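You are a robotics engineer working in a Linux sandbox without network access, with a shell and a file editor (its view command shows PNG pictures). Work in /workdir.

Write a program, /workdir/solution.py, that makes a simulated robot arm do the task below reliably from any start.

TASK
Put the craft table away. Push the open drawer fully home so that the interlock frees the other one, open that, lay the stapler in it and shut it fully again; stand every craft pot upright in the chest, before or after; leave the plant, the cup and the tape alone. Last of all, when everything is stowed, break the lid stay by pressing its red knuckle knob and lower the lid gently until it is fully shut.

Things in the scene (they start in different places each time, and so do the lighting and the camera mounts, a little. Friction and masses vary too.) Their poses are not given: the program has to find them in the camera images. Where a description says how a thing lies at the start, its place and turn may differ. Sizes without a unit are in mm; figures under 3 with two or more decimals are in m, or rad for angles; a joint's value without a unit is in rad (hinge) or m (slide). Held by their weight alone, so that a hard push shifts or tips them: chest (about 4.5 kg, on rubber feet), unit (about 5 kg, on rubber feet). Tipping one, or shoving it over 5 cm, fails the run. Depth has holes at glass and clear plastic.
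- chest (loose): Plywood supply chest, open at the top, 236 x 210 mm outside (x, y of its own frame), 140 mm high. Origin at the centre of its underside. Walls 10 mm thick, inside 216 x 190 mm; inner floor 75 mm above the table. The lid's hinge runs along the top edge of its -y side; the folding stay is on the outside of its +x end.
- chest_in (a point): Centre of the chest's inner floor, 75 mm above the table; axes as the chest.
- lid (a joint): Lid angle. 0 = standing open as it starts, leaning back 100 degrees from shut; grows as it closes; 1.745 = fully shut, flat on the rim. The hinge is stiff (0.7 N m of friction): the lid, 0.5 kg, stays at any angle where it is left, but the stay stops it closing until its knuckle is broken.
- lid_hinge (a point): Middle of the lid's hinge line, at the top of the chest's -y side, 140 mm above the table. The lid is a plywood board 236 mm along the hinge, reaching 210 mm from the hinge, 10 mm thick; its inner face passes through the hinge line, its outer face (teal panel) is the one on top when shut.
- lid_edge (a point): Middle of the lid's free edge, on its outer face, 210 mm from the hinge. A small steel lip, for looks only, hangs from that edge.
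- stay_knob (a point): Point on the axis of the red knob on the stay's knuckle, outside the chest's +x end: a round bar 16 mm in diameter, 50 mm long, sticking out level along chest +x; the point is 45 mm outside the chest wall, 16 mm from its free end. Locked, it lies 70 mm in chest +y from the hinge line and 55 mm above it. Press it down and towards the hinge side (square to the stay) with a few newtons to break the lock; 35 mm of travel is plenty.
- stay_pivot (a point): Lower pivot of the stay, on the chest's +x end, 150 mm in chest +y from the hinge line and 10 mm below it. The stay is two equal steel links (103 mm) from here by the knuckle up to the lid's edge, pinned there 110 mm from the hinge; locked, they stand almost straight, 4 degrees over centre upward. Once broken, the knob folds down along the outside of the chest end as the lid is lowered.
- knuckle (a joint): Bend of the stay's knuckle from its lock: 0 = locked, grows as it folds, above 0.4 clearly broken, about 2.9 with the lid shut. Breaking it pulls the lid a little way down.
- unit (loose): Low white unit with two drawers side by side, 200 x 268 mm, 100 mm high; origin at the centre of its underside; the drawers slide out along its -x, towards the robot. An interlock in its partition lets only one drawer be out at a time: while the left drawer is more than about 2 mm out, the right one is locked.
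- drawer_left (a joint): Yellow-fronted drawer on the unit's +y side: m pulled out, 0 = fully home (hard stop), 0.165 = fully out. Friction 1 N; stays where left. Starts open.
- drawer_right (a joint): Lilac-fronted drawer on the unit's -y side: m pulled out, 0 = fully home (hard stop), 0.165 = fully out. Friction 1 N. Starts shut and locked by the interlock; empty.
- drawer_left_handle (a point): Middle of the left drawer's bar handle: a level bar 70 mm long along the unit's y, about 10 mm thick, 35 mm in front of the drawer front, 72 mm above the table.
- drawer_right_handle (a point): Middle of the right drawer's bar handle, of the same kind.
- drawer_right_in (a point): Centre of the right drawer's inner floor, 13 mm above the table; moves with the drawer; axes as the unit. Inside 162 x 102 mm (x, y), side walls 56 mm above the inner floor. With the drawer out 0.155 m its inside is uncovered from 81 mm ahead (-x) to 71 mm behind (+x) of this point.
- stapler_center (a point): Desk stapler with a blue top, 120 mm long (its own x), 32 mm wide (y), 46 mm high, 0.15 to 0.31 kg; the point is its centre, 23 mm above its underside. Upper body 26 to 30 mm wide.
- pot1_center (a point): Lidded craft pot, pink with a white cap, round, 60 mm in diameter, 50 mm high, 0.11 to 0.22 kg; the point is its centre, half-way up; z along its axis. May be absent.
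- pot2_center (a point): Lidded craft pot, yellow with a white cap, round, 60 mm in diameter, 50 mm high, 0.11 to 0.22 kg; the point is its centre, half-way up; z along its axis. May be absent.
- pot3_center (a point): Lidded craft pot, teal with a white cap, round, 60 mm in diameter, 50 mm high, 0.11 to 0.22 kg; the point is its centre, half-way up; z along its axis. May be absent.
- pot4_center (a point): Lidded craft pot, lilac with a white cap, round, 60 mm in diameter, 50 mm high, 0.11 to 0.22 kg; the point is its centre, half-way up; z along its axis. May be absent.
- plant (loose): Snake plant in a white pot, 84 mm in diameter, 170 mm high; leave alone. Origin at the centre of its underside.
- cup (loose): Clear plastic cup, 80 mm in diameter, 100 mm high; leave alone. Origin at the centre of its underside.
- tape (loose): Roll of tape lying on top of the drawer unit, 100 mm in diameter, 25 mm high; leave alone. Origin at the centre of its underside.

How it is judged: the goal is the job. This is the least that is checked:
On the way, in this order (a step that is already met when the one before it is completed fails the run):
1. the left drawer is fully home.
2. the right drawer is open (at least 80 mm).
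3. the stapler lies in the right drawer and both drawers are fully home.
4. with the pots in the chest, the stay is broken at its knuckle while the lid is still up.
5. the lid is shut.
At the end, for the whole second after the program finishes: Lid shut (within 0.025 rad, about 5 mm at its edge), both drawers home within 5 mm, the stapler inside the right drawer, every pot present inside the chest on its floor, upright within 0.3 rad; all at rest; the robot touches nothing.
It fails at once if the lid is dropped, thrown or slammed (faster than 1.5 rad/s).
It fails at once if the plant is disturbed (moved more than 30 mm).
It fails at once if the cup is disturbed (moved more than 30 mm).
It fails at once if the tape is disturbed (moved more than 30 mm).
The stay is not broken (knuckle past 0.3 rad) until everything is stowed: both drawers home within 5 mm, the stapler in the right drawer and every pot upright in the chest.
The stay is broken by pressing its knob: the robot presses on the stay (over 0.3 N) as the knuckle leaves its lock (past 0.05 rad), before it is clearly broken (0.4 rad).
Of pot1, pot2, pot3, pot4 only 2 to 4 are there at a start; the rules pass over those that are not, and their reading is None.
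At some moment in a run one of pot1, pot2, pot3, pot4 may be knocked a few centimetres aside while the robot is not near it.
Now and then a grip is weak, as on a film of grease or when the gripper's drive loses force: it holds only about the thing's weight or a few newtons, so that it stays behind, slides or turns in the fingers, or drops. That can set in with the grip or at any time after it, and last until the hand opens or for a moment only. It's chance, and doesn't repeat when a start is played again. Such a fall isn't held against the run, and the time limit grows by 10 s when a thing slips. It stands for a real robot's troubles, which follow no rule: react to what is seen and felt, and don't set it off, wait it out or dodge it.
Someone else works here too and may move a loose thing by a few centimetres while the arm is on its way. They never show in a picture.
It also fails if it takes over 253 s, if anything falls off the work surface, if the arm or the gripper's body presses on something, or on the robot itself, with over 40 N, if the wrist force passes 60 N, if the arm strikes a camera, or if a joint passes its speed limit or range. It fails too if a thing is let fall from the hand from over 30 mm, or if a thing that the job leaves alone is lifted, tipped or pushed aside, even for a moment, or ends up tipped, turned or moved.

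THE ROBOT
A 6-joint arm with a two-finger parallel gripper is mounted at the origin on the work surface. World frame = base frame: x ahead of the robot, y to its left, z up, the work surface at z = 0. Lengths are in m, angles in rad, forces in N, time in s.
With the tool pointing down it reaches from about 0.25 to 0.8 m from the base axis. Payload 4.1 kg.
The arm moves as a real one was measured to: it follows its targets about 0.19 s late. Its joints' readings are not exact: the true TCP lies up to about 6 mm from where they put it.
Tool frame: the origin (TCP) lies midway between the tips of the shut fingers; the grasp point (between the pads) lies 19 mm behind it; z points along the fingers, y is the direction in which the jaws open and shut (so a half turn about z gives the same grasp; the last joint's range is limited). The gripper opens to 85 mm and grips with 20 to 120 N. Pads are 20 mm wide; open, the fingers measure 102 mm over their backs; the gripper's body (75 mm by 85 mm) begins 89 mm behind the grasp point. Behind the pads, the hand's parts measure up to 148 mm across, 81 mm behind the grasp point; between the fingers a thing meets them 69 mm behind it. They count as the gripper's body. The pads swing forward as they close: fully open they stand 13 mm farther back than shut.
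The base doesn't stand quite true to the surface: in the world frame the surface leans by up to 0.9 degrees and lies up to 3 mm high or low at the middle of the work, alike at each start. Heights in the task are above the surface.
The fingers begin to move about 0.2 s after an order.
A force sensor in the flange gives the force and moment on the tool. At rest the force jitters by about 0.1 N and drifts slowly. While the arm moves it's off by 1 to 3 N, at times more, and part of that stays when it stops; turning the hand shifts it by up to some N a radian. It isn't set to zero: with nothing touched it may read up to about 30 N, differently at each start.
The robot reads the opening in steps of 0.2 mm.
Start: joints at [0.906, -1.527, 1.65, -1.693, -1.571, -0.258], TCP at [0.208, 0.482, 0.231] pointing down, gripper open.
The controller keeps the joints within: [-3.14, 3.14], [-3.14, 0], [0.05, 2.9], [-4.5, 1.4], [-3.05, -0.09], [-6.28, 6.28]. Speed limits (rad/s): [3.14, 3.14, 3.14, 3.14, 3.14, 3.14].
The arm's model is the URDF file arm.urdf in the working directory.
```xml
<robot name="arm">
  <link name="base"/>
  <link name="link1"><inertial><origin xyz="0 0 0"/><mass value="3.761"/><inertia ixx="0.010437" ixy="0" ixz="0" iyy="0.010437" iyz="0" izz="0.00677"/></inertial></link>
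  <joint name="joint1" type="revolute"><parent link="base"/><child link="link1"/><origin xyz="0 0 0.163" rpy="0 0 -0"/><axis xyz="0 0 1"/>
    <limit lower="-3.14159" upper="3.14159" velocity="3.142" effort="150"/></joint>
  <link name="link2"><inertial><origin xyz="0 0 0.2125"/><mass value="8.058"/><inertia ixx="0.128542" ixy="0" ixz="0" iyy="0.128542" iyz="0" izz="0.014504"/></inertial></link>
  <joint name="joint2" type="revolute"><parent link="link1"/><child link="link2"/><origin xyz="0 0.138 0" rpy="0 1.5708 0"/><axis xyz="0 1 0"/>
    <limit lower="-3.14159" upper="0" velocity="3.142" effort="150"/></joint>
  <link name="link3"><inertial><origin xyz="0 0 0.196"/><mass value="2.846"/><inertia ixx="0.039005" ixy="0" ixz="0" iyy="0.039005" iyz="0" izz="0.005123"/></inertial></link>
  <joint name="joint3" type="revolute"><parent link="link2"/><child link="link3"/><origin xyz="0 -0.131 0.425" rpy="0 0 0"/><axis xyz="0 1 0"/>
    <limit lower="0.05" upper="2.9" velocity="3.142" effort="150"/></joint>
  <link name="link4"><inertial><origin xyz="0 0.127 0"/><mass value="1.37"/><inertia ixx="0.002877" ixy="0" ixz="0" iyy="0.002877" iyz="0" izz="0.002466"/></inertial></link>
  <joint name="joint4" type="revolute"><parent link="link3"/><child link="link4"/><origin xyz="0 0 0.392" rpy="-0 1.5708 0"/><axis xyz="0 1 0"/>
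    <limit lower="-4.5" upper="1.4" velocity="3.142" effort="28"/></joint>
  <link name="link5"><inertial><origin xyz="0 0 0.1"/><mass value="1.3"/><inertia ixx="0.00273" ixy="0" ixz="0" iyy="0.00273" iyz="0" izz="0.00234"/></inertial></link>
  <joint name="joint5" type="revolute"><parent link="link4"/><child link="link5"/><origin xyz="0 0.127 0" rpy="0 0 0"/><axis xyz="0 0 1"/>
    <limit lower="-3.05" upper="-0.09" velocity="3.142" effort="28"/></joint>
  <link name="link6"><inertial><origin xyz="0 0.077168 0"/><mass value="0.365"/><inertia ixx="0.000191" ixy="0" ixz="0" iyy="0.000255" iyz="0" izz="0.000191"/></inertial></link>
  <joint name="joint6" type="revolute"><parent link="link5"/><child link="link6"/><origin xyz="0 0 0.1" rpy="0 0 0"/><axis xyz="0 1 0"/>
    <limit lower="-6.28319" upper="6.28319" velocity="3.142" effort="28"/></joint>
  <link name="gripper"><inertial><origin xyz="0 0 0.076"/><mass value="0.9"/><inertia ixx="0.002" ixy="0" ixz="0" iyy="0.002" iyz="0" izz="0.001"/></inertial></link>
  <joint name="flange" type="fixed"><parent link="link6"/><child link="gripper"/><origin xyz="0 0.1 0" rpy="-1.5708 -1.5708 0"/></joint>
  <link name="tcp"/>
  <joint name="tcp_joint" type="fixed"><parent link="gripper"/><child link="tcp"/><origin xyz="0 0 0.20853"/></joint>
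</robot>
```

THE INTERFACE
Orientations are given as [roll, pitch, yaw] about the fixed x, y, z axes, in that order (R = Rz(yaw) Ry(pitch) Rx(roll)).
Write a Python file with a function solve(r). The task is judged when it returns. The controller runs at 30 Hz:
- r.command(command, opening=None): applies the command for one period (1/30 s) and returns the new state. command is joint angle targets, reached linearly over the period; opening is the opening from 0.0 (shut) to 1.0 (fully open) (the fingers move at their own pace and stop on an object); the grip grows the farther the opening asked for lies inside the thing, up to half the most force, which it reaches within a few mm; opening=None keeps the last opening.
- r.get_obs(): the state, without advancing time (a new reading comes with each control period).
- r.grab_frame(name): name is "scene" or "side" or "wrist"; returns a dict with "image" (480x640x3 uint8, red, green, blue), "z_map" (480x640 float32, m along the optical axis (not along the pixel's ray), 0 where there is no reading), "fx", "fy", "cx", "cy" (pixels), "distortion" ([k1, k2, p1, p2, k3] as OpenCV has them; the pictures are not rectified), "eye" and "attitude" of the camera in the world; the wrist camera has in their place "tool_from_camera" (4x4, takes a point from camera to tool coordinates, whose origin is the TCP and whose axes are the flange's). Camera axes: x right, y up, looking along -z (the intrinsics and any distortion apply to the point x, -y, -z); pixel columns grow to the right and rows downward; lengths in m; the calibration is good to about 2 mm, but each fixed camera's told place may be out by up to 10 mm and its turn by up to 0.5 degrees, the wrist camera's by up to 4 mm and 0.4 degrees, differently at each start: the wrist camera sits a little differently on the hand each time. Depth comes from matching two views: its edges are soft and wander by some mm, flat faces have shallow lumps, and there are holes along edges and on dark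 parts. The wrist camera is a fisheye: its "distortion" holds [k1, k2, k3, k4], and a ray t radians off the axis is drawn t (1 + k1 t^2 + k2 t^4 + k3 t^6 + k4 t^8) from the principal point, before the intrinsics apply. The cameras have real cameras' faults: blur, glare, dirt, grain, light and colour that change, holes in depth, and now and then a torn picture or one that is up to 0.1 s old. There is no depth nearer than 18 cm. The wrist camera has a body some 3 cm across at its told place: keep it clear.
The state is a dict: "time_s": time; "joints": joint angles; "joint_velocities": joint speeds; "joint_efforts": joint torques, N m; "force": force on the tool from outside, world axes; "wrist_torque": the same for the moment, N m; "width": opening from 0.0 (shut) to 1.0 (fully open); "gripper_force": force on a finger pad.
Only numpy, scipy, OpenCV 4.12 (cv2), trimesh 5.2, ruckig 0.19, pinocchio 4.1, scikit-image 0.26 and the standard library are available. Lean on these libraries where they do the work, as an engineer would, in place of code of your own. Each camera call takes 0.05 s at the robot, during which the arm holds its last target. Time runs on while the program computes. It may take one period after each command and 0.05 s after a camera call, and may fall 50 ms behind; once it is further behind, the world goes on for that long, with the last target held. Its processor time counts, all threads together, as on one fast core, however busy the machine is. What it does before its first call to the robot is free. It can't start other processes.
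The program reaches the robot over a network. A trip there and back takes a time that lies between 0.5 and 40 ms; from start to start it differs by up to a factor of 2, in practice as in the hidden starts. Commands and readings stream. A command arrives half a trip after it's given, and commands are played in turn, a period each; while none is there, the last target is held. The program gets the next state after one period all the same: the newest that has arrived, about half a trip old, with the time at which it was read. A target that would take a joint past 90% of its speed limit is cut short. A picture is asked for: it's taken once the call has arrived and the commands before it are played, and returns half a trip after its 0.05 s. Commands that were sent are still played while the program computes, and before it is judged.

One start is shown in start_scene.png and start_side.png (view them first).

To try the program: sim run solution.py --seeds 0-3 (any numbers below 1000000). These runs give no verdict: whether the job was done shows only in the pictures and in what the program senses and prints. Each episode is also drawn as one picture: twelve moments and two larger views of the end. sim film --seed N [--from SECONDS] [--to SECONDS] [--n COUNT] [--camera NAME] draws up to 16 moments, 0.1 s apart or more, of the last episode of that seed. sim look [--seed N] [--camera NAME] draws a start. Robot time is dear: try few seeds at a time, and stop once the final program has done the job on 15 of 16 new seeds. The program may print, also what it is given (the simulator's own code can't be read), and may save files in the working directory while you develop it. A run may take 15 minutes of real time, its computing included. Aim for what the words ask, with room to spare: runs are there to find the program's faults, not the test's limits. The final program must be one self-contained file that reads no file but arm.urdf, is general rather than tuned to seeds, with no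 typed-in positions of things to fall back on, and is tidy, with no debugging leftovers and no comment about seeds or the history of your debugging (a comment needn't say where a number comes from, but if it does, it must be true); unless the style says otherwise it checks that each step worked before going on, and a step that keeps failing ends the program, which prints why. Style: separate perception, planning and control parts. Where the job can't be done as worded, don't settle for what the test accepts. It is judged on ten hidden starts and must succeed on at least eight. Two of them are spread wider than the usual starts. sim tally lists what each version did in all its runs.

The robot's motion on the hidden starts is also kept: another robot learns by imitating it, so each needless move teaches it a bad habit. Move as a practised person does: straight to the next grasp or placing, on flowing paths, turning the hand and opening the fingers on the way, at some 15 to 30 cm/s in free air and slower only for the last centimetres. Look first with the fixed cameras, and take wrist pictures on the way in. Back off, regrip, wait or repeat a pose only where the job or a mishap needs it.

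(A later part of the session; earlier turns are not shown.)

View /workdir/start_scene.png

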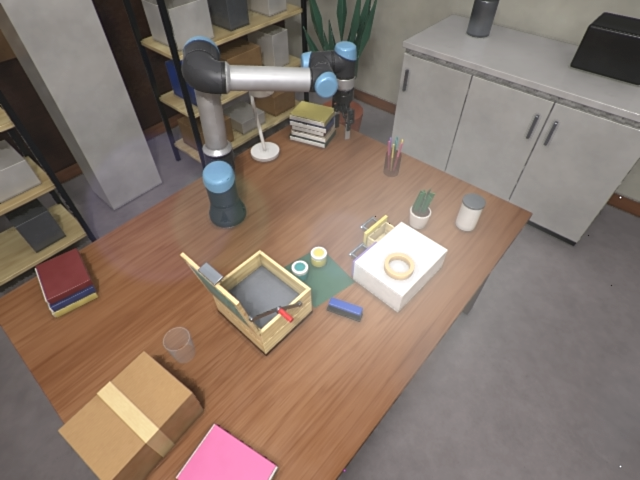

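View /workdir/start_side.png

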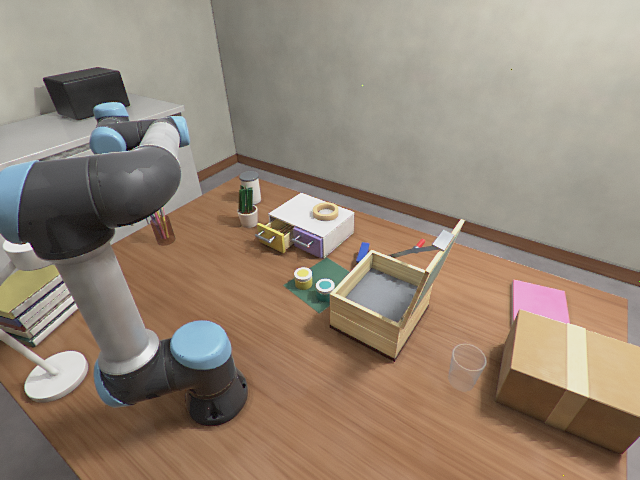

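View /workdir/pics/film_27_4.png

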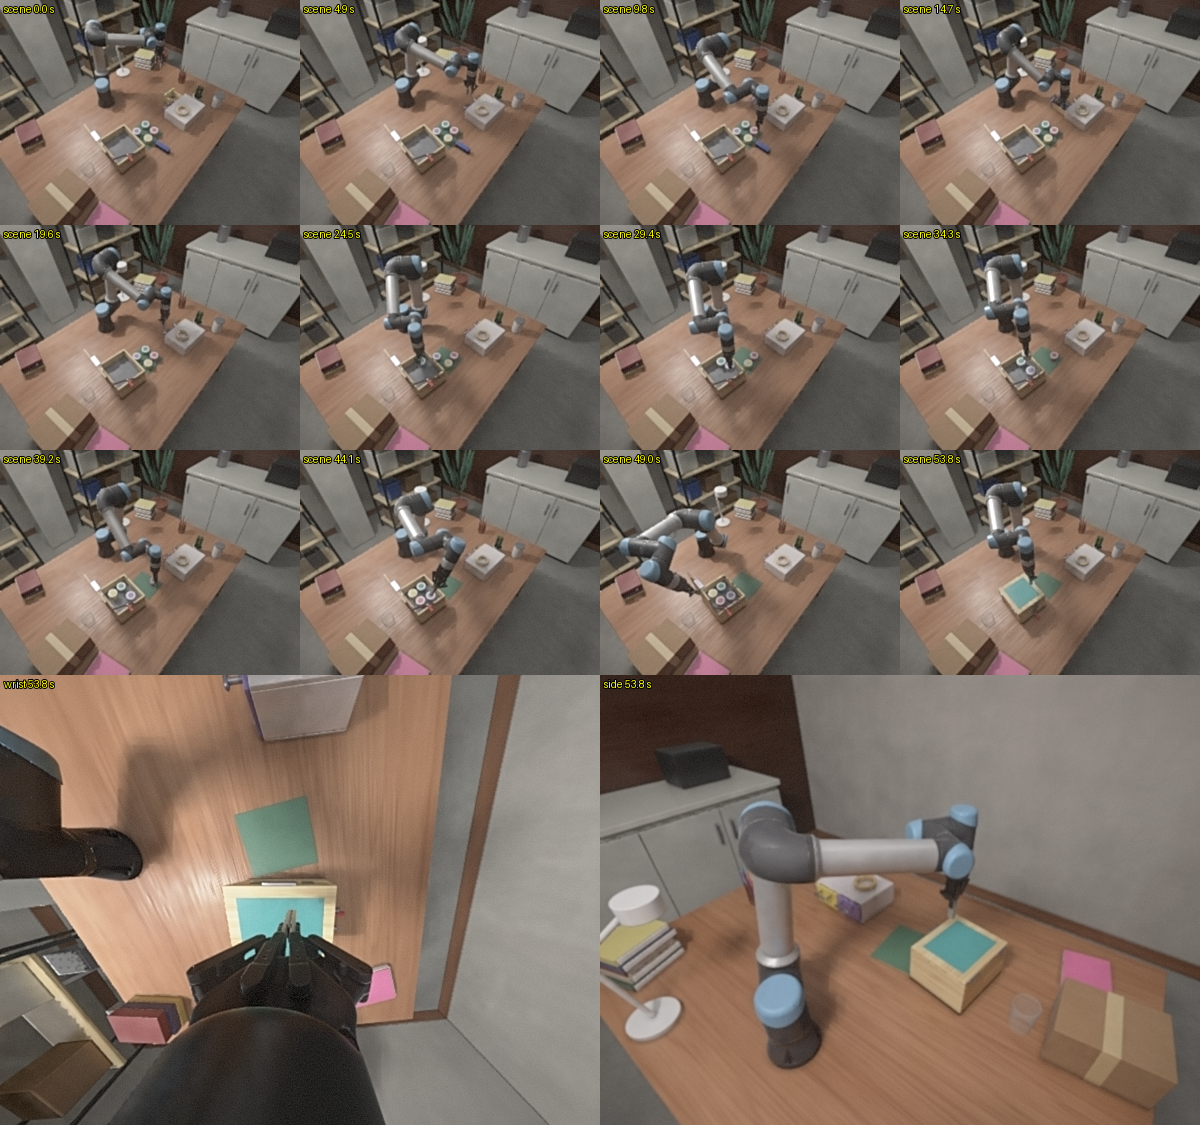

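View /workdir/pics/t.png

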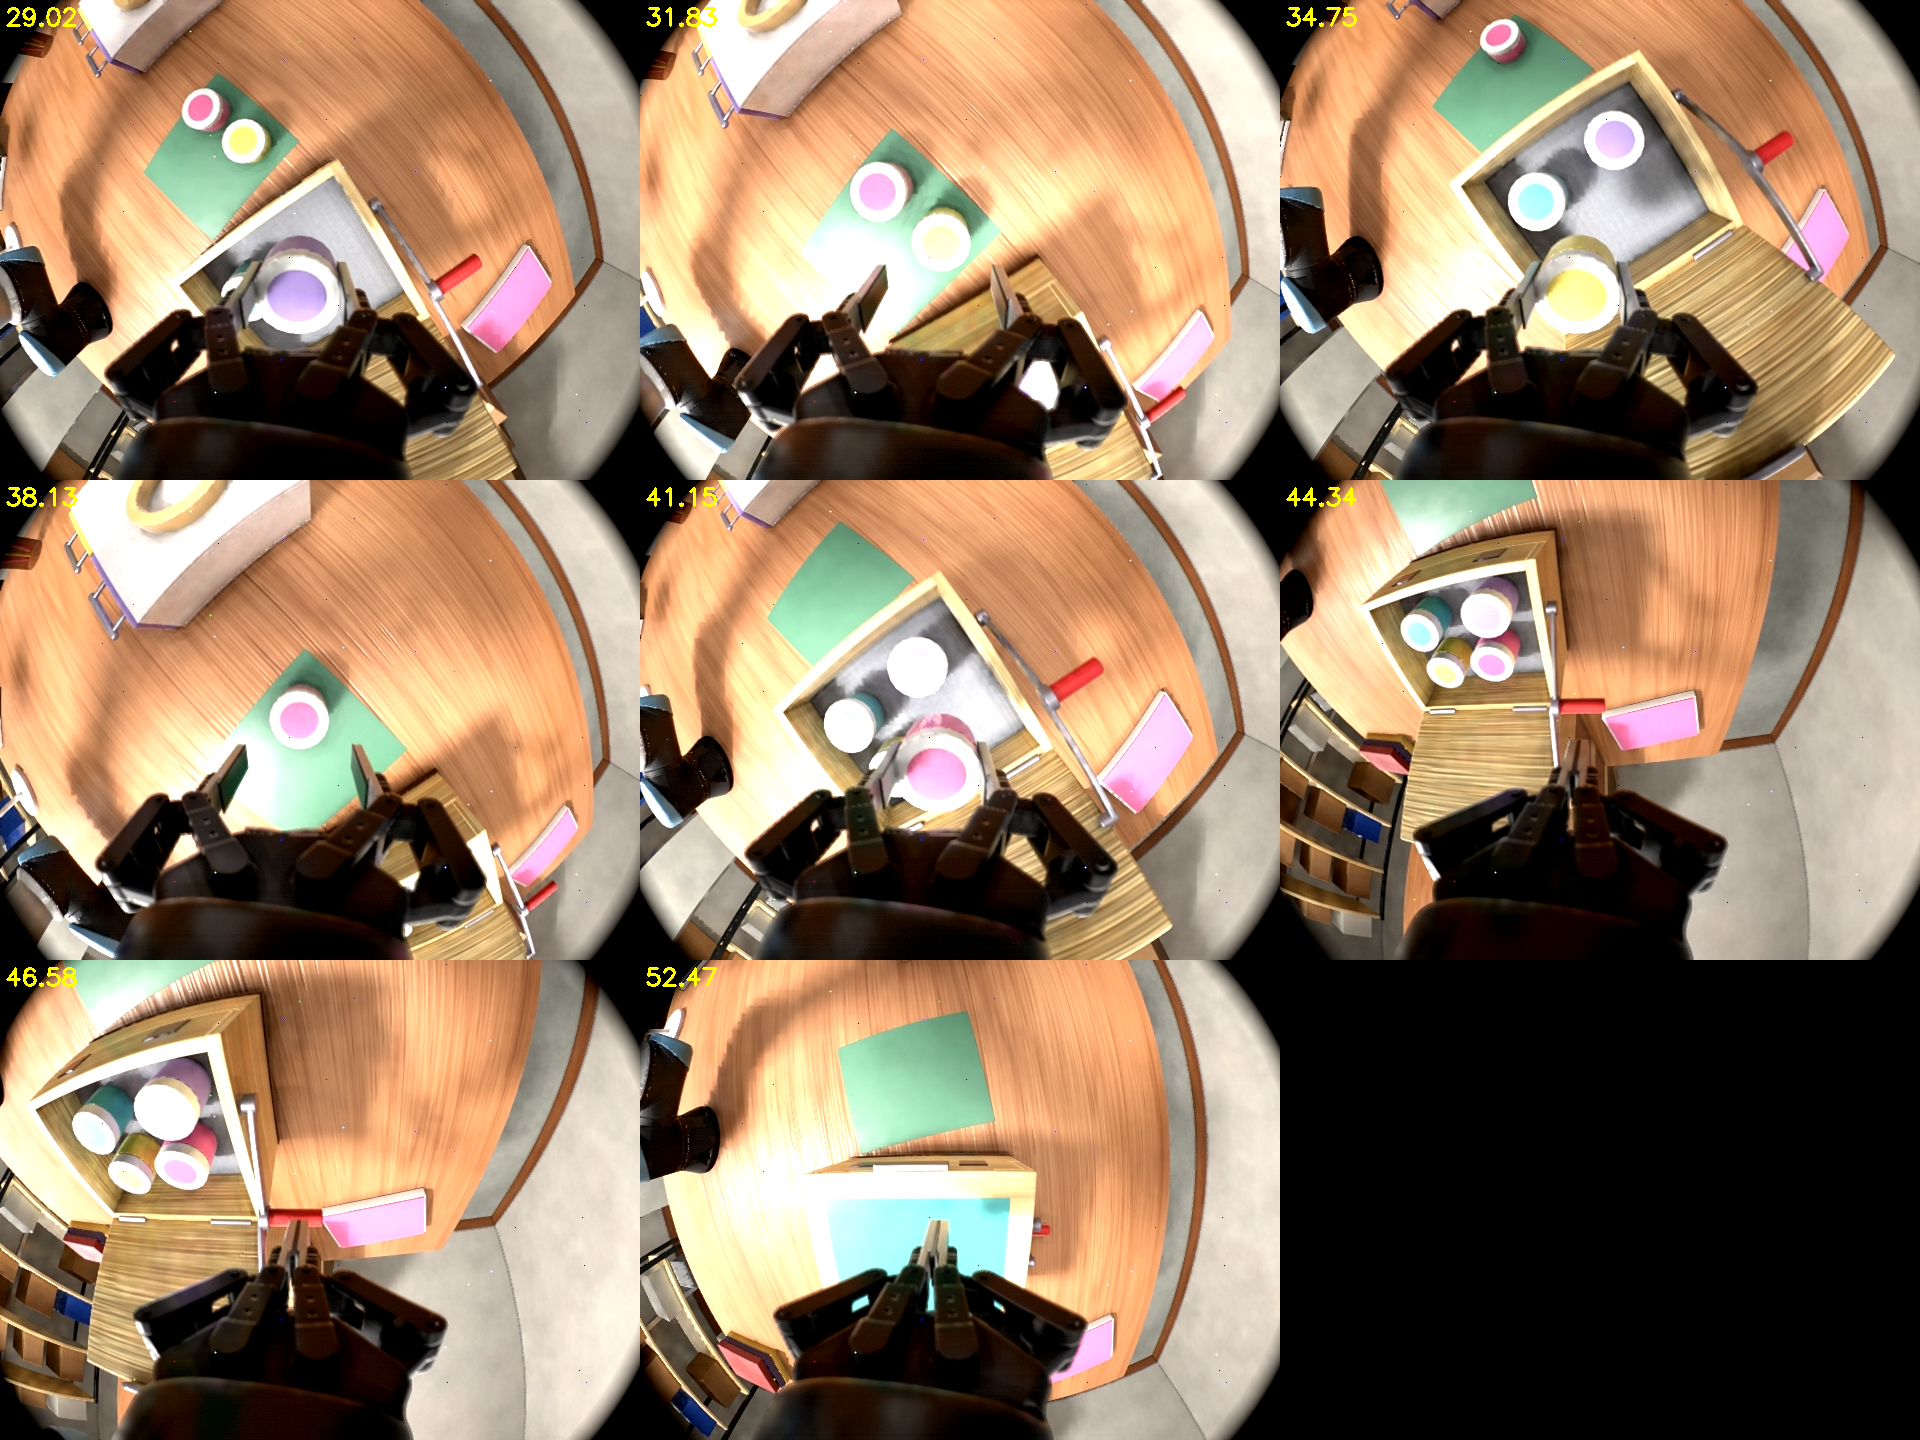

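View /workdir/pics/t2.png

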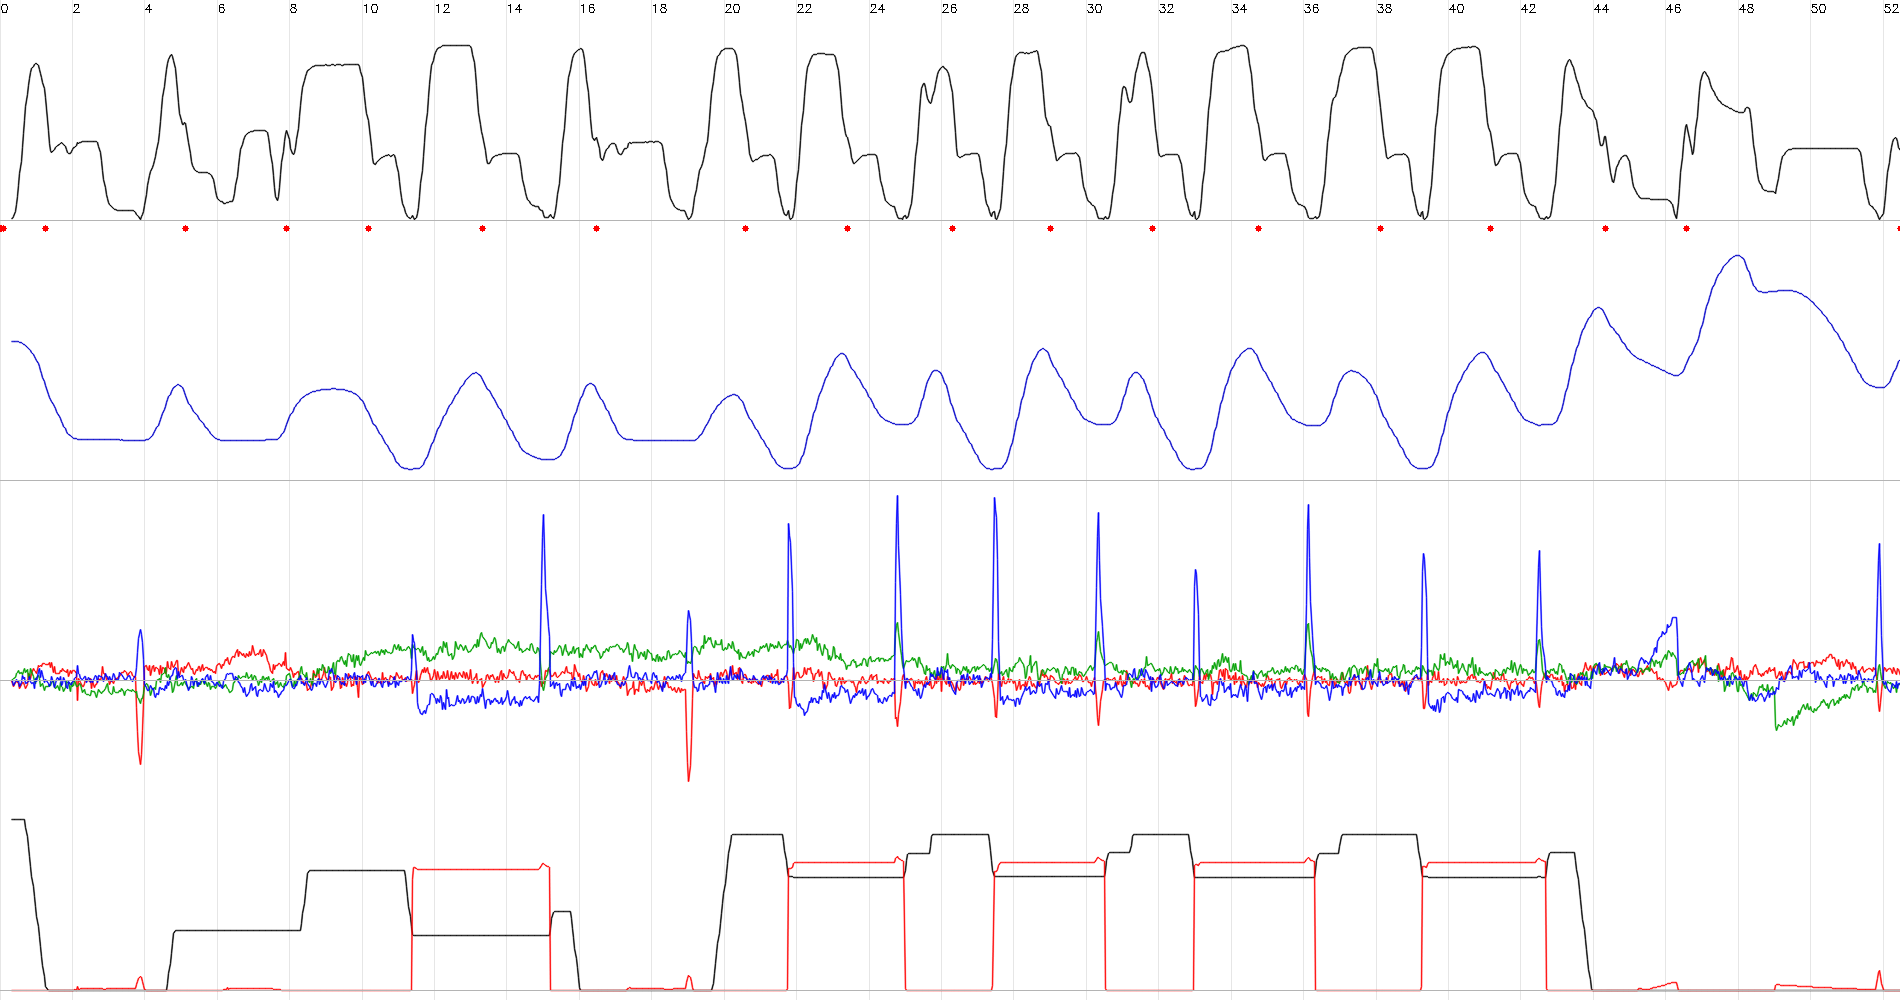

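```bash
cd /workdir; rm data/r_*; sim run dev/rec.py --seeds 0-3 | grep -v 'pot gap'; sim run dev/rec.py --seeds 5-8 | grep -v 'pot gap'; for f in data/r_*.txt; do echo $f; grep -v 'age 0' $f; done
```

```text
seed 0: ran (50.47 s, 0.21 s of it while the program computed)
  peaks (forces smoothed over 0.04 s; joint_speed as a share of its limit): {'wrist_N': 29.75, 'joint_speed': 0.33}; upsets: ['pot2 knocked at 44.5 s']
  printed:
    home at -0.001953301745524938
    put at -0.0004894593264006264
    put at 0.0003253532702050671
    put at -0.000417815465635199
    put at -0.0017848996364113467
    home at 0.002047068462715157
    knob 0.00018933758121762647 lid 1.7600406368731294 pots 3
    knob 0.028537483599388815 lid 1.7008816728293192
    lid at 0.14910550318827273
    lid 0.005821980835585543
    TAG 33d9
seed 1: ran (38.68 s, 0.13 s of it while the program computed)
  peaks (forces smoothed over 0.04 s; joint_speed as a share of its limit): {'wrist_N': 25.97, 'joint_speed': 0.69}; upsets: ['pot4 knocked at 37.2 s']
  printed:
    home at 0.003921551898308451
    put at 0.00011973168427959965
    16.8 s, shut_drawer: the drawer is stuck
    home at 0.0006198383292113641
    put at 0.0009756395431415044
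    put at 0.0009304121501579471
    knob -4.25459362472019e-05 lid 1.755469951073994 pots 2
    knob 0.029239489068079938 lid 1.6898917088959458
    Stopped: a pose is out of the arm's reach
    TAG e906
seed 2: stopped at 15.08 s: the force at the wrist passed 60 N (15.08 s, 0.16 s of it while the program computed)
  peaks (forces smoothed over 0.04 s; joint_speed as a share of its limit): {'wrist_N': 64.9, 'joint_speed': 0.26}
  printed:
    2.4 s, shut_drawer: the drawer is stuck
    home at -0.0020934648376132736
    put at 0.0855153343791161
seed 3: ran (44.63 s, 0.2 s of it while the program computed)
  peaks (forces smoothed over 0.04 s; joint_speed as a share of its limit): {'wrist_N': 34.36, 'joint_speed': 0.41}; upsets: ['chest was moved 25 mm at 24.0 s', 'pot3 knocked at 34.0 s']
  printed:
    2.3 s, shut_drawer: the drawer is stuck
    home at -0.000141325809772469
    put at 0.0032222777295361563
    home at -0.0003079538391347614
    put at -0.00027163237498938064
    put at 0.00022235670498561844
    knob -5.938106610345502e-05 lid 1.7555282436203197 pots 2
    knob 0.027466903675919484 lid 1.7139665004105191
    lid at 0.14782110875386978
    lid 0.0029626064352762625
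    TAG 882a
seed 0 drawn, picture: /workdir/pics/film_31_0.png
seed 1 drawn, picture: /workdir/pics/film_31_1.png
seed 2 drawn, picture: /workdir/pics/film_31_2.png
seed 3 drawn, picture: /workdir/pics/film_31_3.png
4 run
seed 5: ran (53.32 s, 0.27 s of it while the program computed)
  peaks (forces smoothed over 0.04 s; joint_speed as a share of its limit): {'wrist_N': 28.06, 'joint_speed': 0.43}
  printed:
    home at -0.00144971102251773
    put at 0.00018429423778976162
    home at -0.0048189956549425095
    put at 0.0004196332767146399
    put at 0.0008115244576849534
    put at 0.0008604993382662629
    put at 0.0009657533934944174
    knob -0.0005824722772599135 lid 1.766318991309709 pots 4
    knob 0.03321435727606291 lid 1.6688145947475697
    lid at 0.1556142326745146
    lid 0.013237868526093946
    TAG 162d
seed 6: ran (37.03 s, 0.13 s of it while the program computed)
  peaks (forces smoothed over 0.04 s; joint_speed as a share of its limit): {'wrist_N': 21.97, 'joint_speed': 0.39}; upsets: ['pot1 knocked at 18.4 s']
  printed:
    home at -0.0020179160746468805
    put at 0.00018756485716244636
    16.0 s, shut_drawer: the drawer is stuck
    home at -0.0010893105889440424
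    put at 0.0008280238210906371
    knob -0.0008664531252277766 lid 1.7653269512711875 pots 1
    knob 0.02702009974778751 lid 1.7201699111960926
    lid at 0.14907850607541495
    lid 0.007103334470096256
    TAG e553
seed 7: ran (44.07 s, 0.13 s of it while the program computed)
  peaks (forces smoothed over 0.04 s; joint_speed as a share of its limit): {'wrist_N': 37.2, 'joint_speed': 0.7}; upsets: ['pot2 knocked at 31.6 s']
  printed:
    home at 0.0008293066877916866
    put at -0.0004000904270685321
    home at 6.61494988107858e-06
    put at 0.0009429441969814739
    put at 0.0027297204238759254
    put at 0.0012577733603052754
    knob -0.0002383689046890269 lid 1.750990504388162 pots 3
    knob 0.029054284892861947 lid 1.6951179124897897
    Stopped: a pose is out of the arm's reach
    TAG 86f3
seed 8: ran (40.88 s, 0.17 s of it while the program computed)
  peaks (forces smoothed over 0.04 s; joint_speed as a share of its limit): {'wrist_N': 29.76, 'joint_speed': 0.73}; upsets: ['pot3 knocked at 14.5 s', 'chest was moved 16 mm at 26.8 s']
  printed:
    home at -0.0010349638782377046
    put at 0.00025770144690463737
    17.1 s, shut_drawer: the drawer is stuck
    18.9 s, shut_drawer: the drawer is stuck
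    home at -0.001898916916637322
    put at 0.0008503495575791636
    put at 0.0003610546969874534
    knob -0.0005022048078933885 lid 1.7589578898412925 pots 2
    knob 0.02962540908443656 lid 1.6820564232351751
    Stopped: a pose is out of the arm's reach
    TAG 5ef2
seed 5 drawn, picture: /workdir/pics/film_35_5.png
seed 6 drawn, picture: /workdir/pics/film_35_6.png
seed 7 drawn, picture: /workdir/pics/film_35_7.png
seed 8 drawn, picture: /workdir/pics/film_35_8.png
4 run
data/r_162d.txt
  0.30 see_loose_things None -> [[518, -104], [426, 4], [534, -8], [418, -76]](641 -95 156.2)0.043 True U(607 227 -5.2) C(378 -268 -4.1)  [29 ms]
  1.55 see_unit True -> (615 234 -4.8)[0.086 0.   ]  [26 ms]
  4.81 see_unit True -> (615 234 -5.1)[0.001 0.001]  [31 ms]
  7.59 see_unit True -> (616 232 -4.9)[0.001 0.154]  [28 ms]
  9.84 see_loose_things None -> [[518, -104], [426, 4], [534, -8], [418, -76]](660 -95 154.5)0.046 True  [25 ms]
 12.89 see_unit True -> (616 230 -4.3)[0.001 0.154]  [42 ms]
 15.95 see_unit True -> (619 231 -4.7)[0.001 0.154]  [28 ms]
 19.67 see_loose_things None -> [[528, -98], [426, 4], [548, 0], [418, -76]]  [12 ms]
 22.52 see_chest True -> (387 -267 -5.0)[[528, -98], [426, 4], [418, -76]]  [18 ms]
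 25.51 see_loose_things None -> [[530, -96], [426, 4], [432, -72], [445, -239]]  [12 ms]
 28.46 see_chest True -> (386 -264 -4.6)[[426, 4], [432, -72], [444, -236]]  [24 ms]
 31.68 see_loose_things None -> [[440, 14], [428, -68], [444, -236], [428, -307]]  [10 ms]
 34.37 see_chest True -> (387 -266 -4.2)[[440, 14], [443, -236], [427, -308]]  [23 ms]
 37.48 see_loose_things None -> [[440, 14], [443, -236], [427, -308], [347, -219]]  [8 ms]
 40.53 see_chest True -> (387 -266 -4.2)[[443, -238], [427, -310], [347, -220]]  [14 ms]
 43.92 see_chest True -> (385 -266 -4.0)[[443, -236], [427, -308], [347, -220], [341, -294]]  [137 ms]
data/r_33d9.txt
  0.31 see_loose_things None -> [[494, 56], [578, 48], [494, 152]](707 90 159.3)0.043 True U(671 316 3.0) C(396 -170 -9.6)  [32 ms]
  1.63 see_unit True -> (681 317 4.7)[0.067 0.001]  [28 ms]
  4.92 see_loose_things None -> [[494, 56], [578, 48], [504, 158]](710 98 165.1)0.046 True  [25 ms]
  7.97 see_chest True -> (407 -174 -9.7)[[494, 56], [578, 48]]  [13 ms]
 11.12 see_loose_things None -> [[504, 60], [584, 60], [360, -121]](712 95 165.6)0.046 True  [21 ms]
 14.14 see_chest True -> (407 -175 -9.7)[[584, 60], [360, -122]]  [22 ms]
 17.29 see_loose_things None -> [[584, 60], [360, -122], [461, -138]](714 95 165.5)0.045 True  [22 ms]
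 20.32 see_chest True -> (405 -175 -9.5)[[361, -123], [457, -143]]  [12 ms]
 24.43 see_unit True -> (680 317 5.4)[0.001 0.   ]  [25 ms]
 27.23 see_unit True -> (681 318 5.3)[0.001 0.153]  [28 ms]
 29.24 see_loose_things None -> [[361, -123], [457, -143], [444, -221]](714 95 165.5)0.045 True  [12 ms]
 32.06 see_unit True -> (677 319 5.8)[0.001 0.153]  [27 ms]
 35.25 see_unit True -> (677 320 5.2)[0.001 0.154]  [25 ms]
 40.57 see_chest True -> (406 -173 -9.7)[[364, -119], [460, -139], [448, -217]]  [31 ms]
data/r_5ef2.txt
  0.33 see_loose_things None -> [[530, -140], [434, -20]](638 -160 162.5)0.043 True U(634 209 -2.1) C(412 -334 5.7)  [28 ms]
  1.73 see_unit True -> (633 220 -1.0)[0.078 0.   ]  [58 ms]
  4.97 see_unit True -> (631 221 -0.7)[0.001 0.   ]  [26 ms]
  7.76 see_unit True -> (632 222 -0.1)[0.001 0.156]  [33 ms]
       age 2 err [-8.8 -4.   0.3  4.3]
 10.02 see_loose_things None -> [[530, -140], [434, -20]](643 -144 159.2)0.046 True  [25 ms]
 13.13 see_unit True -> (632 223 -0.2)[0.    0.156]  [31 ms]
 16.22 see_unit True -> (632 226 0.5)[0.    0.158]  [28 ms]
 18.07 see_unit True -> (634 227 0.6)[0.001 0.15 ]  [37 ms]
 19.96 see_unit True -> (634 226 0.4)[0.002 0.138]  [37 ms]
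 23.68 see_loose_things None -> [[532, -52], [446, 0]]  [6 ms]
 26.60 see_chest True -> (411 -326 6.0)[[532, -52]]  [24 ms]
 29.75 see_loose_things None -> [[534, -54], [462, -287]]  [9 ms]
 32.81 see_chest True -> (420 -314 6.1)[[460, -286]]  [26 ms]
 36.19 see_chest True -> (421 -314 6.4)[[465, -286], [371, -274]]  [14 ms]
data/r_86f3.txt
  0.29 see_loose_things None -> [[398, 128], [474, 28], [474, 124]](605 56 152.1)0.044 True U(606 383 5.6) C(402 -310 -5.5)  [26 ms]
  1.41 see_unit True -> (610 382 6.1)[0.058 0.   ]  [23 ms]
  4.60 see_unit True -> (609 382 6.3)[0. 0.]  [22 ms]
  7.38 see_unit True -> (608 384 7.0)[0.    0.155]  [29 ms]
  9.53 see_loose_things None -> [[398, 128], [474, 28], [474, 124]](613 58 158.1)0.046 True  [33 ms]
 12.43 see_unit True -> (608 381 6.3)[0.    0.155]  [25 ms]
 15.54 see_unit True -> (609 386 7.4)[0.    0.156]  [23 ms]
 19.50 see_loose_things None -> [[408, 134], [492, 32], [482, 128]]  [10 ms]
 22.82 see_chest True -> (411 -318 -5.0)[[408, 134], [492, 32]]  [34 ms]
 26.17 see_loose_things None -> [[406, 124], [490, 32], [459, -278]]  [12 ms]
       age 2 err [-6.1 -2.8 -0.4  1.2]
 29.09 see_chest True -> (409 -319 -5.1)[[406, 124], [457, -279]]  [19 ms]
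 32.61 see_loose_things None -> [[404, 128], [457, -279], [369, -271]]  [12 ms]
 36.02 see_chest True -> (409 -319 -5.1)[[455, -279], [337, -293]]  [19 ms]
 39.28 see_chest True -> (409 -319 -5.1)[[459, -277], [341, -291], [385, -359]]  [34 ms]
data/r_882a.txt
  0.30 see_loose_things None -> [[590, -96], [602, -12]](714 -65 -168.3)0.045 True U(629 261 -4.3) C(378 -232 1.4)  [24 ms]
  1.45 see_unit True -> (627 268 -2.8)[0.11 0.  ]  [36 ms]
  3.31 see_unit True -> (628 265 -3.9)[0.104 0.001]  [59 ms]
  6.79 see_unit True -> (628 267 -2.8)[0. 0.]  [30 ms]
  9.57 see_unit True -> (628 268 -2.6)[0.    0.154]  [32 ms]
 11.80 see_loose_things None -> [[590, -96], [602, -12]](718 -57 -167.1)0.046 True  [25 ms]
 14.98 see_unit True -> (628 268 -2.3)[0.    0.154]  [29 ms]
       age 2 err [-8.  -3.9 -0.6  1.8]
 17.90 see_unit True -> (629 268 -2.7)[0.    0.153]  [28 ms]
 22.12 see_loose_things None -> [[590, -96], [598, -4]]  [6 ms]
 25.01 see_chest True -> (370 -210 2.6)[[590, -96]]  [31 ms]
 28.26 see_loose_things None -> [[580, -88], [414, -165]]  [12 ms]
 31.41 see_chest True -> (368 -210 2.0)[[414, -166]]  [20 ms]
 34.67 see_chest True -> (368 -207 2.0)[[414, -145], [398, -213]]  [19 ms]
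data/r_e553.txt
  0.29 see_loose_things None -> [[578, 136], [490, 24]](703 112 -161.7)0.044 True U(672 374 -3.0) C(503 -165 -2.5)  [29 ms]
  1.54 see_unit True -> (668 373 -0.9)[0.058 0.001]  [50 ms]
  4.57 see_unit True -> (667 372 -0.4)[0.    0.001]  [26 ms]
  7.35 see_unit True -> (668 375 -0.2)[0.    0.154]  [34 ms]
  9.28 see_loose_things None -> [[578, 136], [490, 24]](703 117 -161.1)0.047 True  [18 ms]
 12.12 see_unit True -> (665 373 -0.0)[0.    0.154]  [28 ms]
 15.18 see_unit True -> (666 374 -0.3)[0.    0.154]  [27 ms]
 17.03 see_unit True -> (667 375 -0.2)[0.001 0.146]  [43 ms]
 20.92 see_loose_things None -> [[576, 138]]  [7 ms]
 23.73 see_chest True -> (503 -169 -2.4)[]  [15 ms]
 27.16 see_chest True -> (502 -167 -2.4)[[558, -135]]  [25 ms]
data/r_e906.txt
  0.29 see_loose_things None -> [[446, -12], [434, 68]](674 27 -142.1)0.044 True U(637 369 0.0) C(454 -211 9.4)  [32 ms]
  1.41 see_unit True -> (633 372 0.2)[0.086 0.   ]  [37 ms]
  5.07 see_unit True -> (633 371 0.6)[0. 0.]  [24 ms]
  7.85 see_unit True -> (633 374 1.1)[0.    0.157]  [25 ms]
  9.87 see_loose_things None -> [[446, -12], [434, 68]](670 35 -144.6)0.046 True  [28 ms]
 12.93 see_unit True -> (635 375 0.8)[0.    0.157]  [24 ms]
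 16.01 see_unit True -> (634 379 1.2)[0.    0.158]  [30 ms]
 17.86 see_unit True -> (635 378 0.9)[0.002 0.149]  [42 ms]
 22.22 see_loose_things None -> [[446, -12], [432, 78]]  [11 ms]
 25.00 see_chest True -> (455 -207 9.4)[[446, -12]]  [19 ms]
 27.86 see_loose_things None -> [[442, -6], [491, -157]]  [10 ms]
 30.54 see_chest True -> (453 -209 9.6)[[487, -157]]  [18 ms]
 33.83 see_chest True -> (454 -209 9.6)[[490, -155], [402, -169]]  [23 ms]
```

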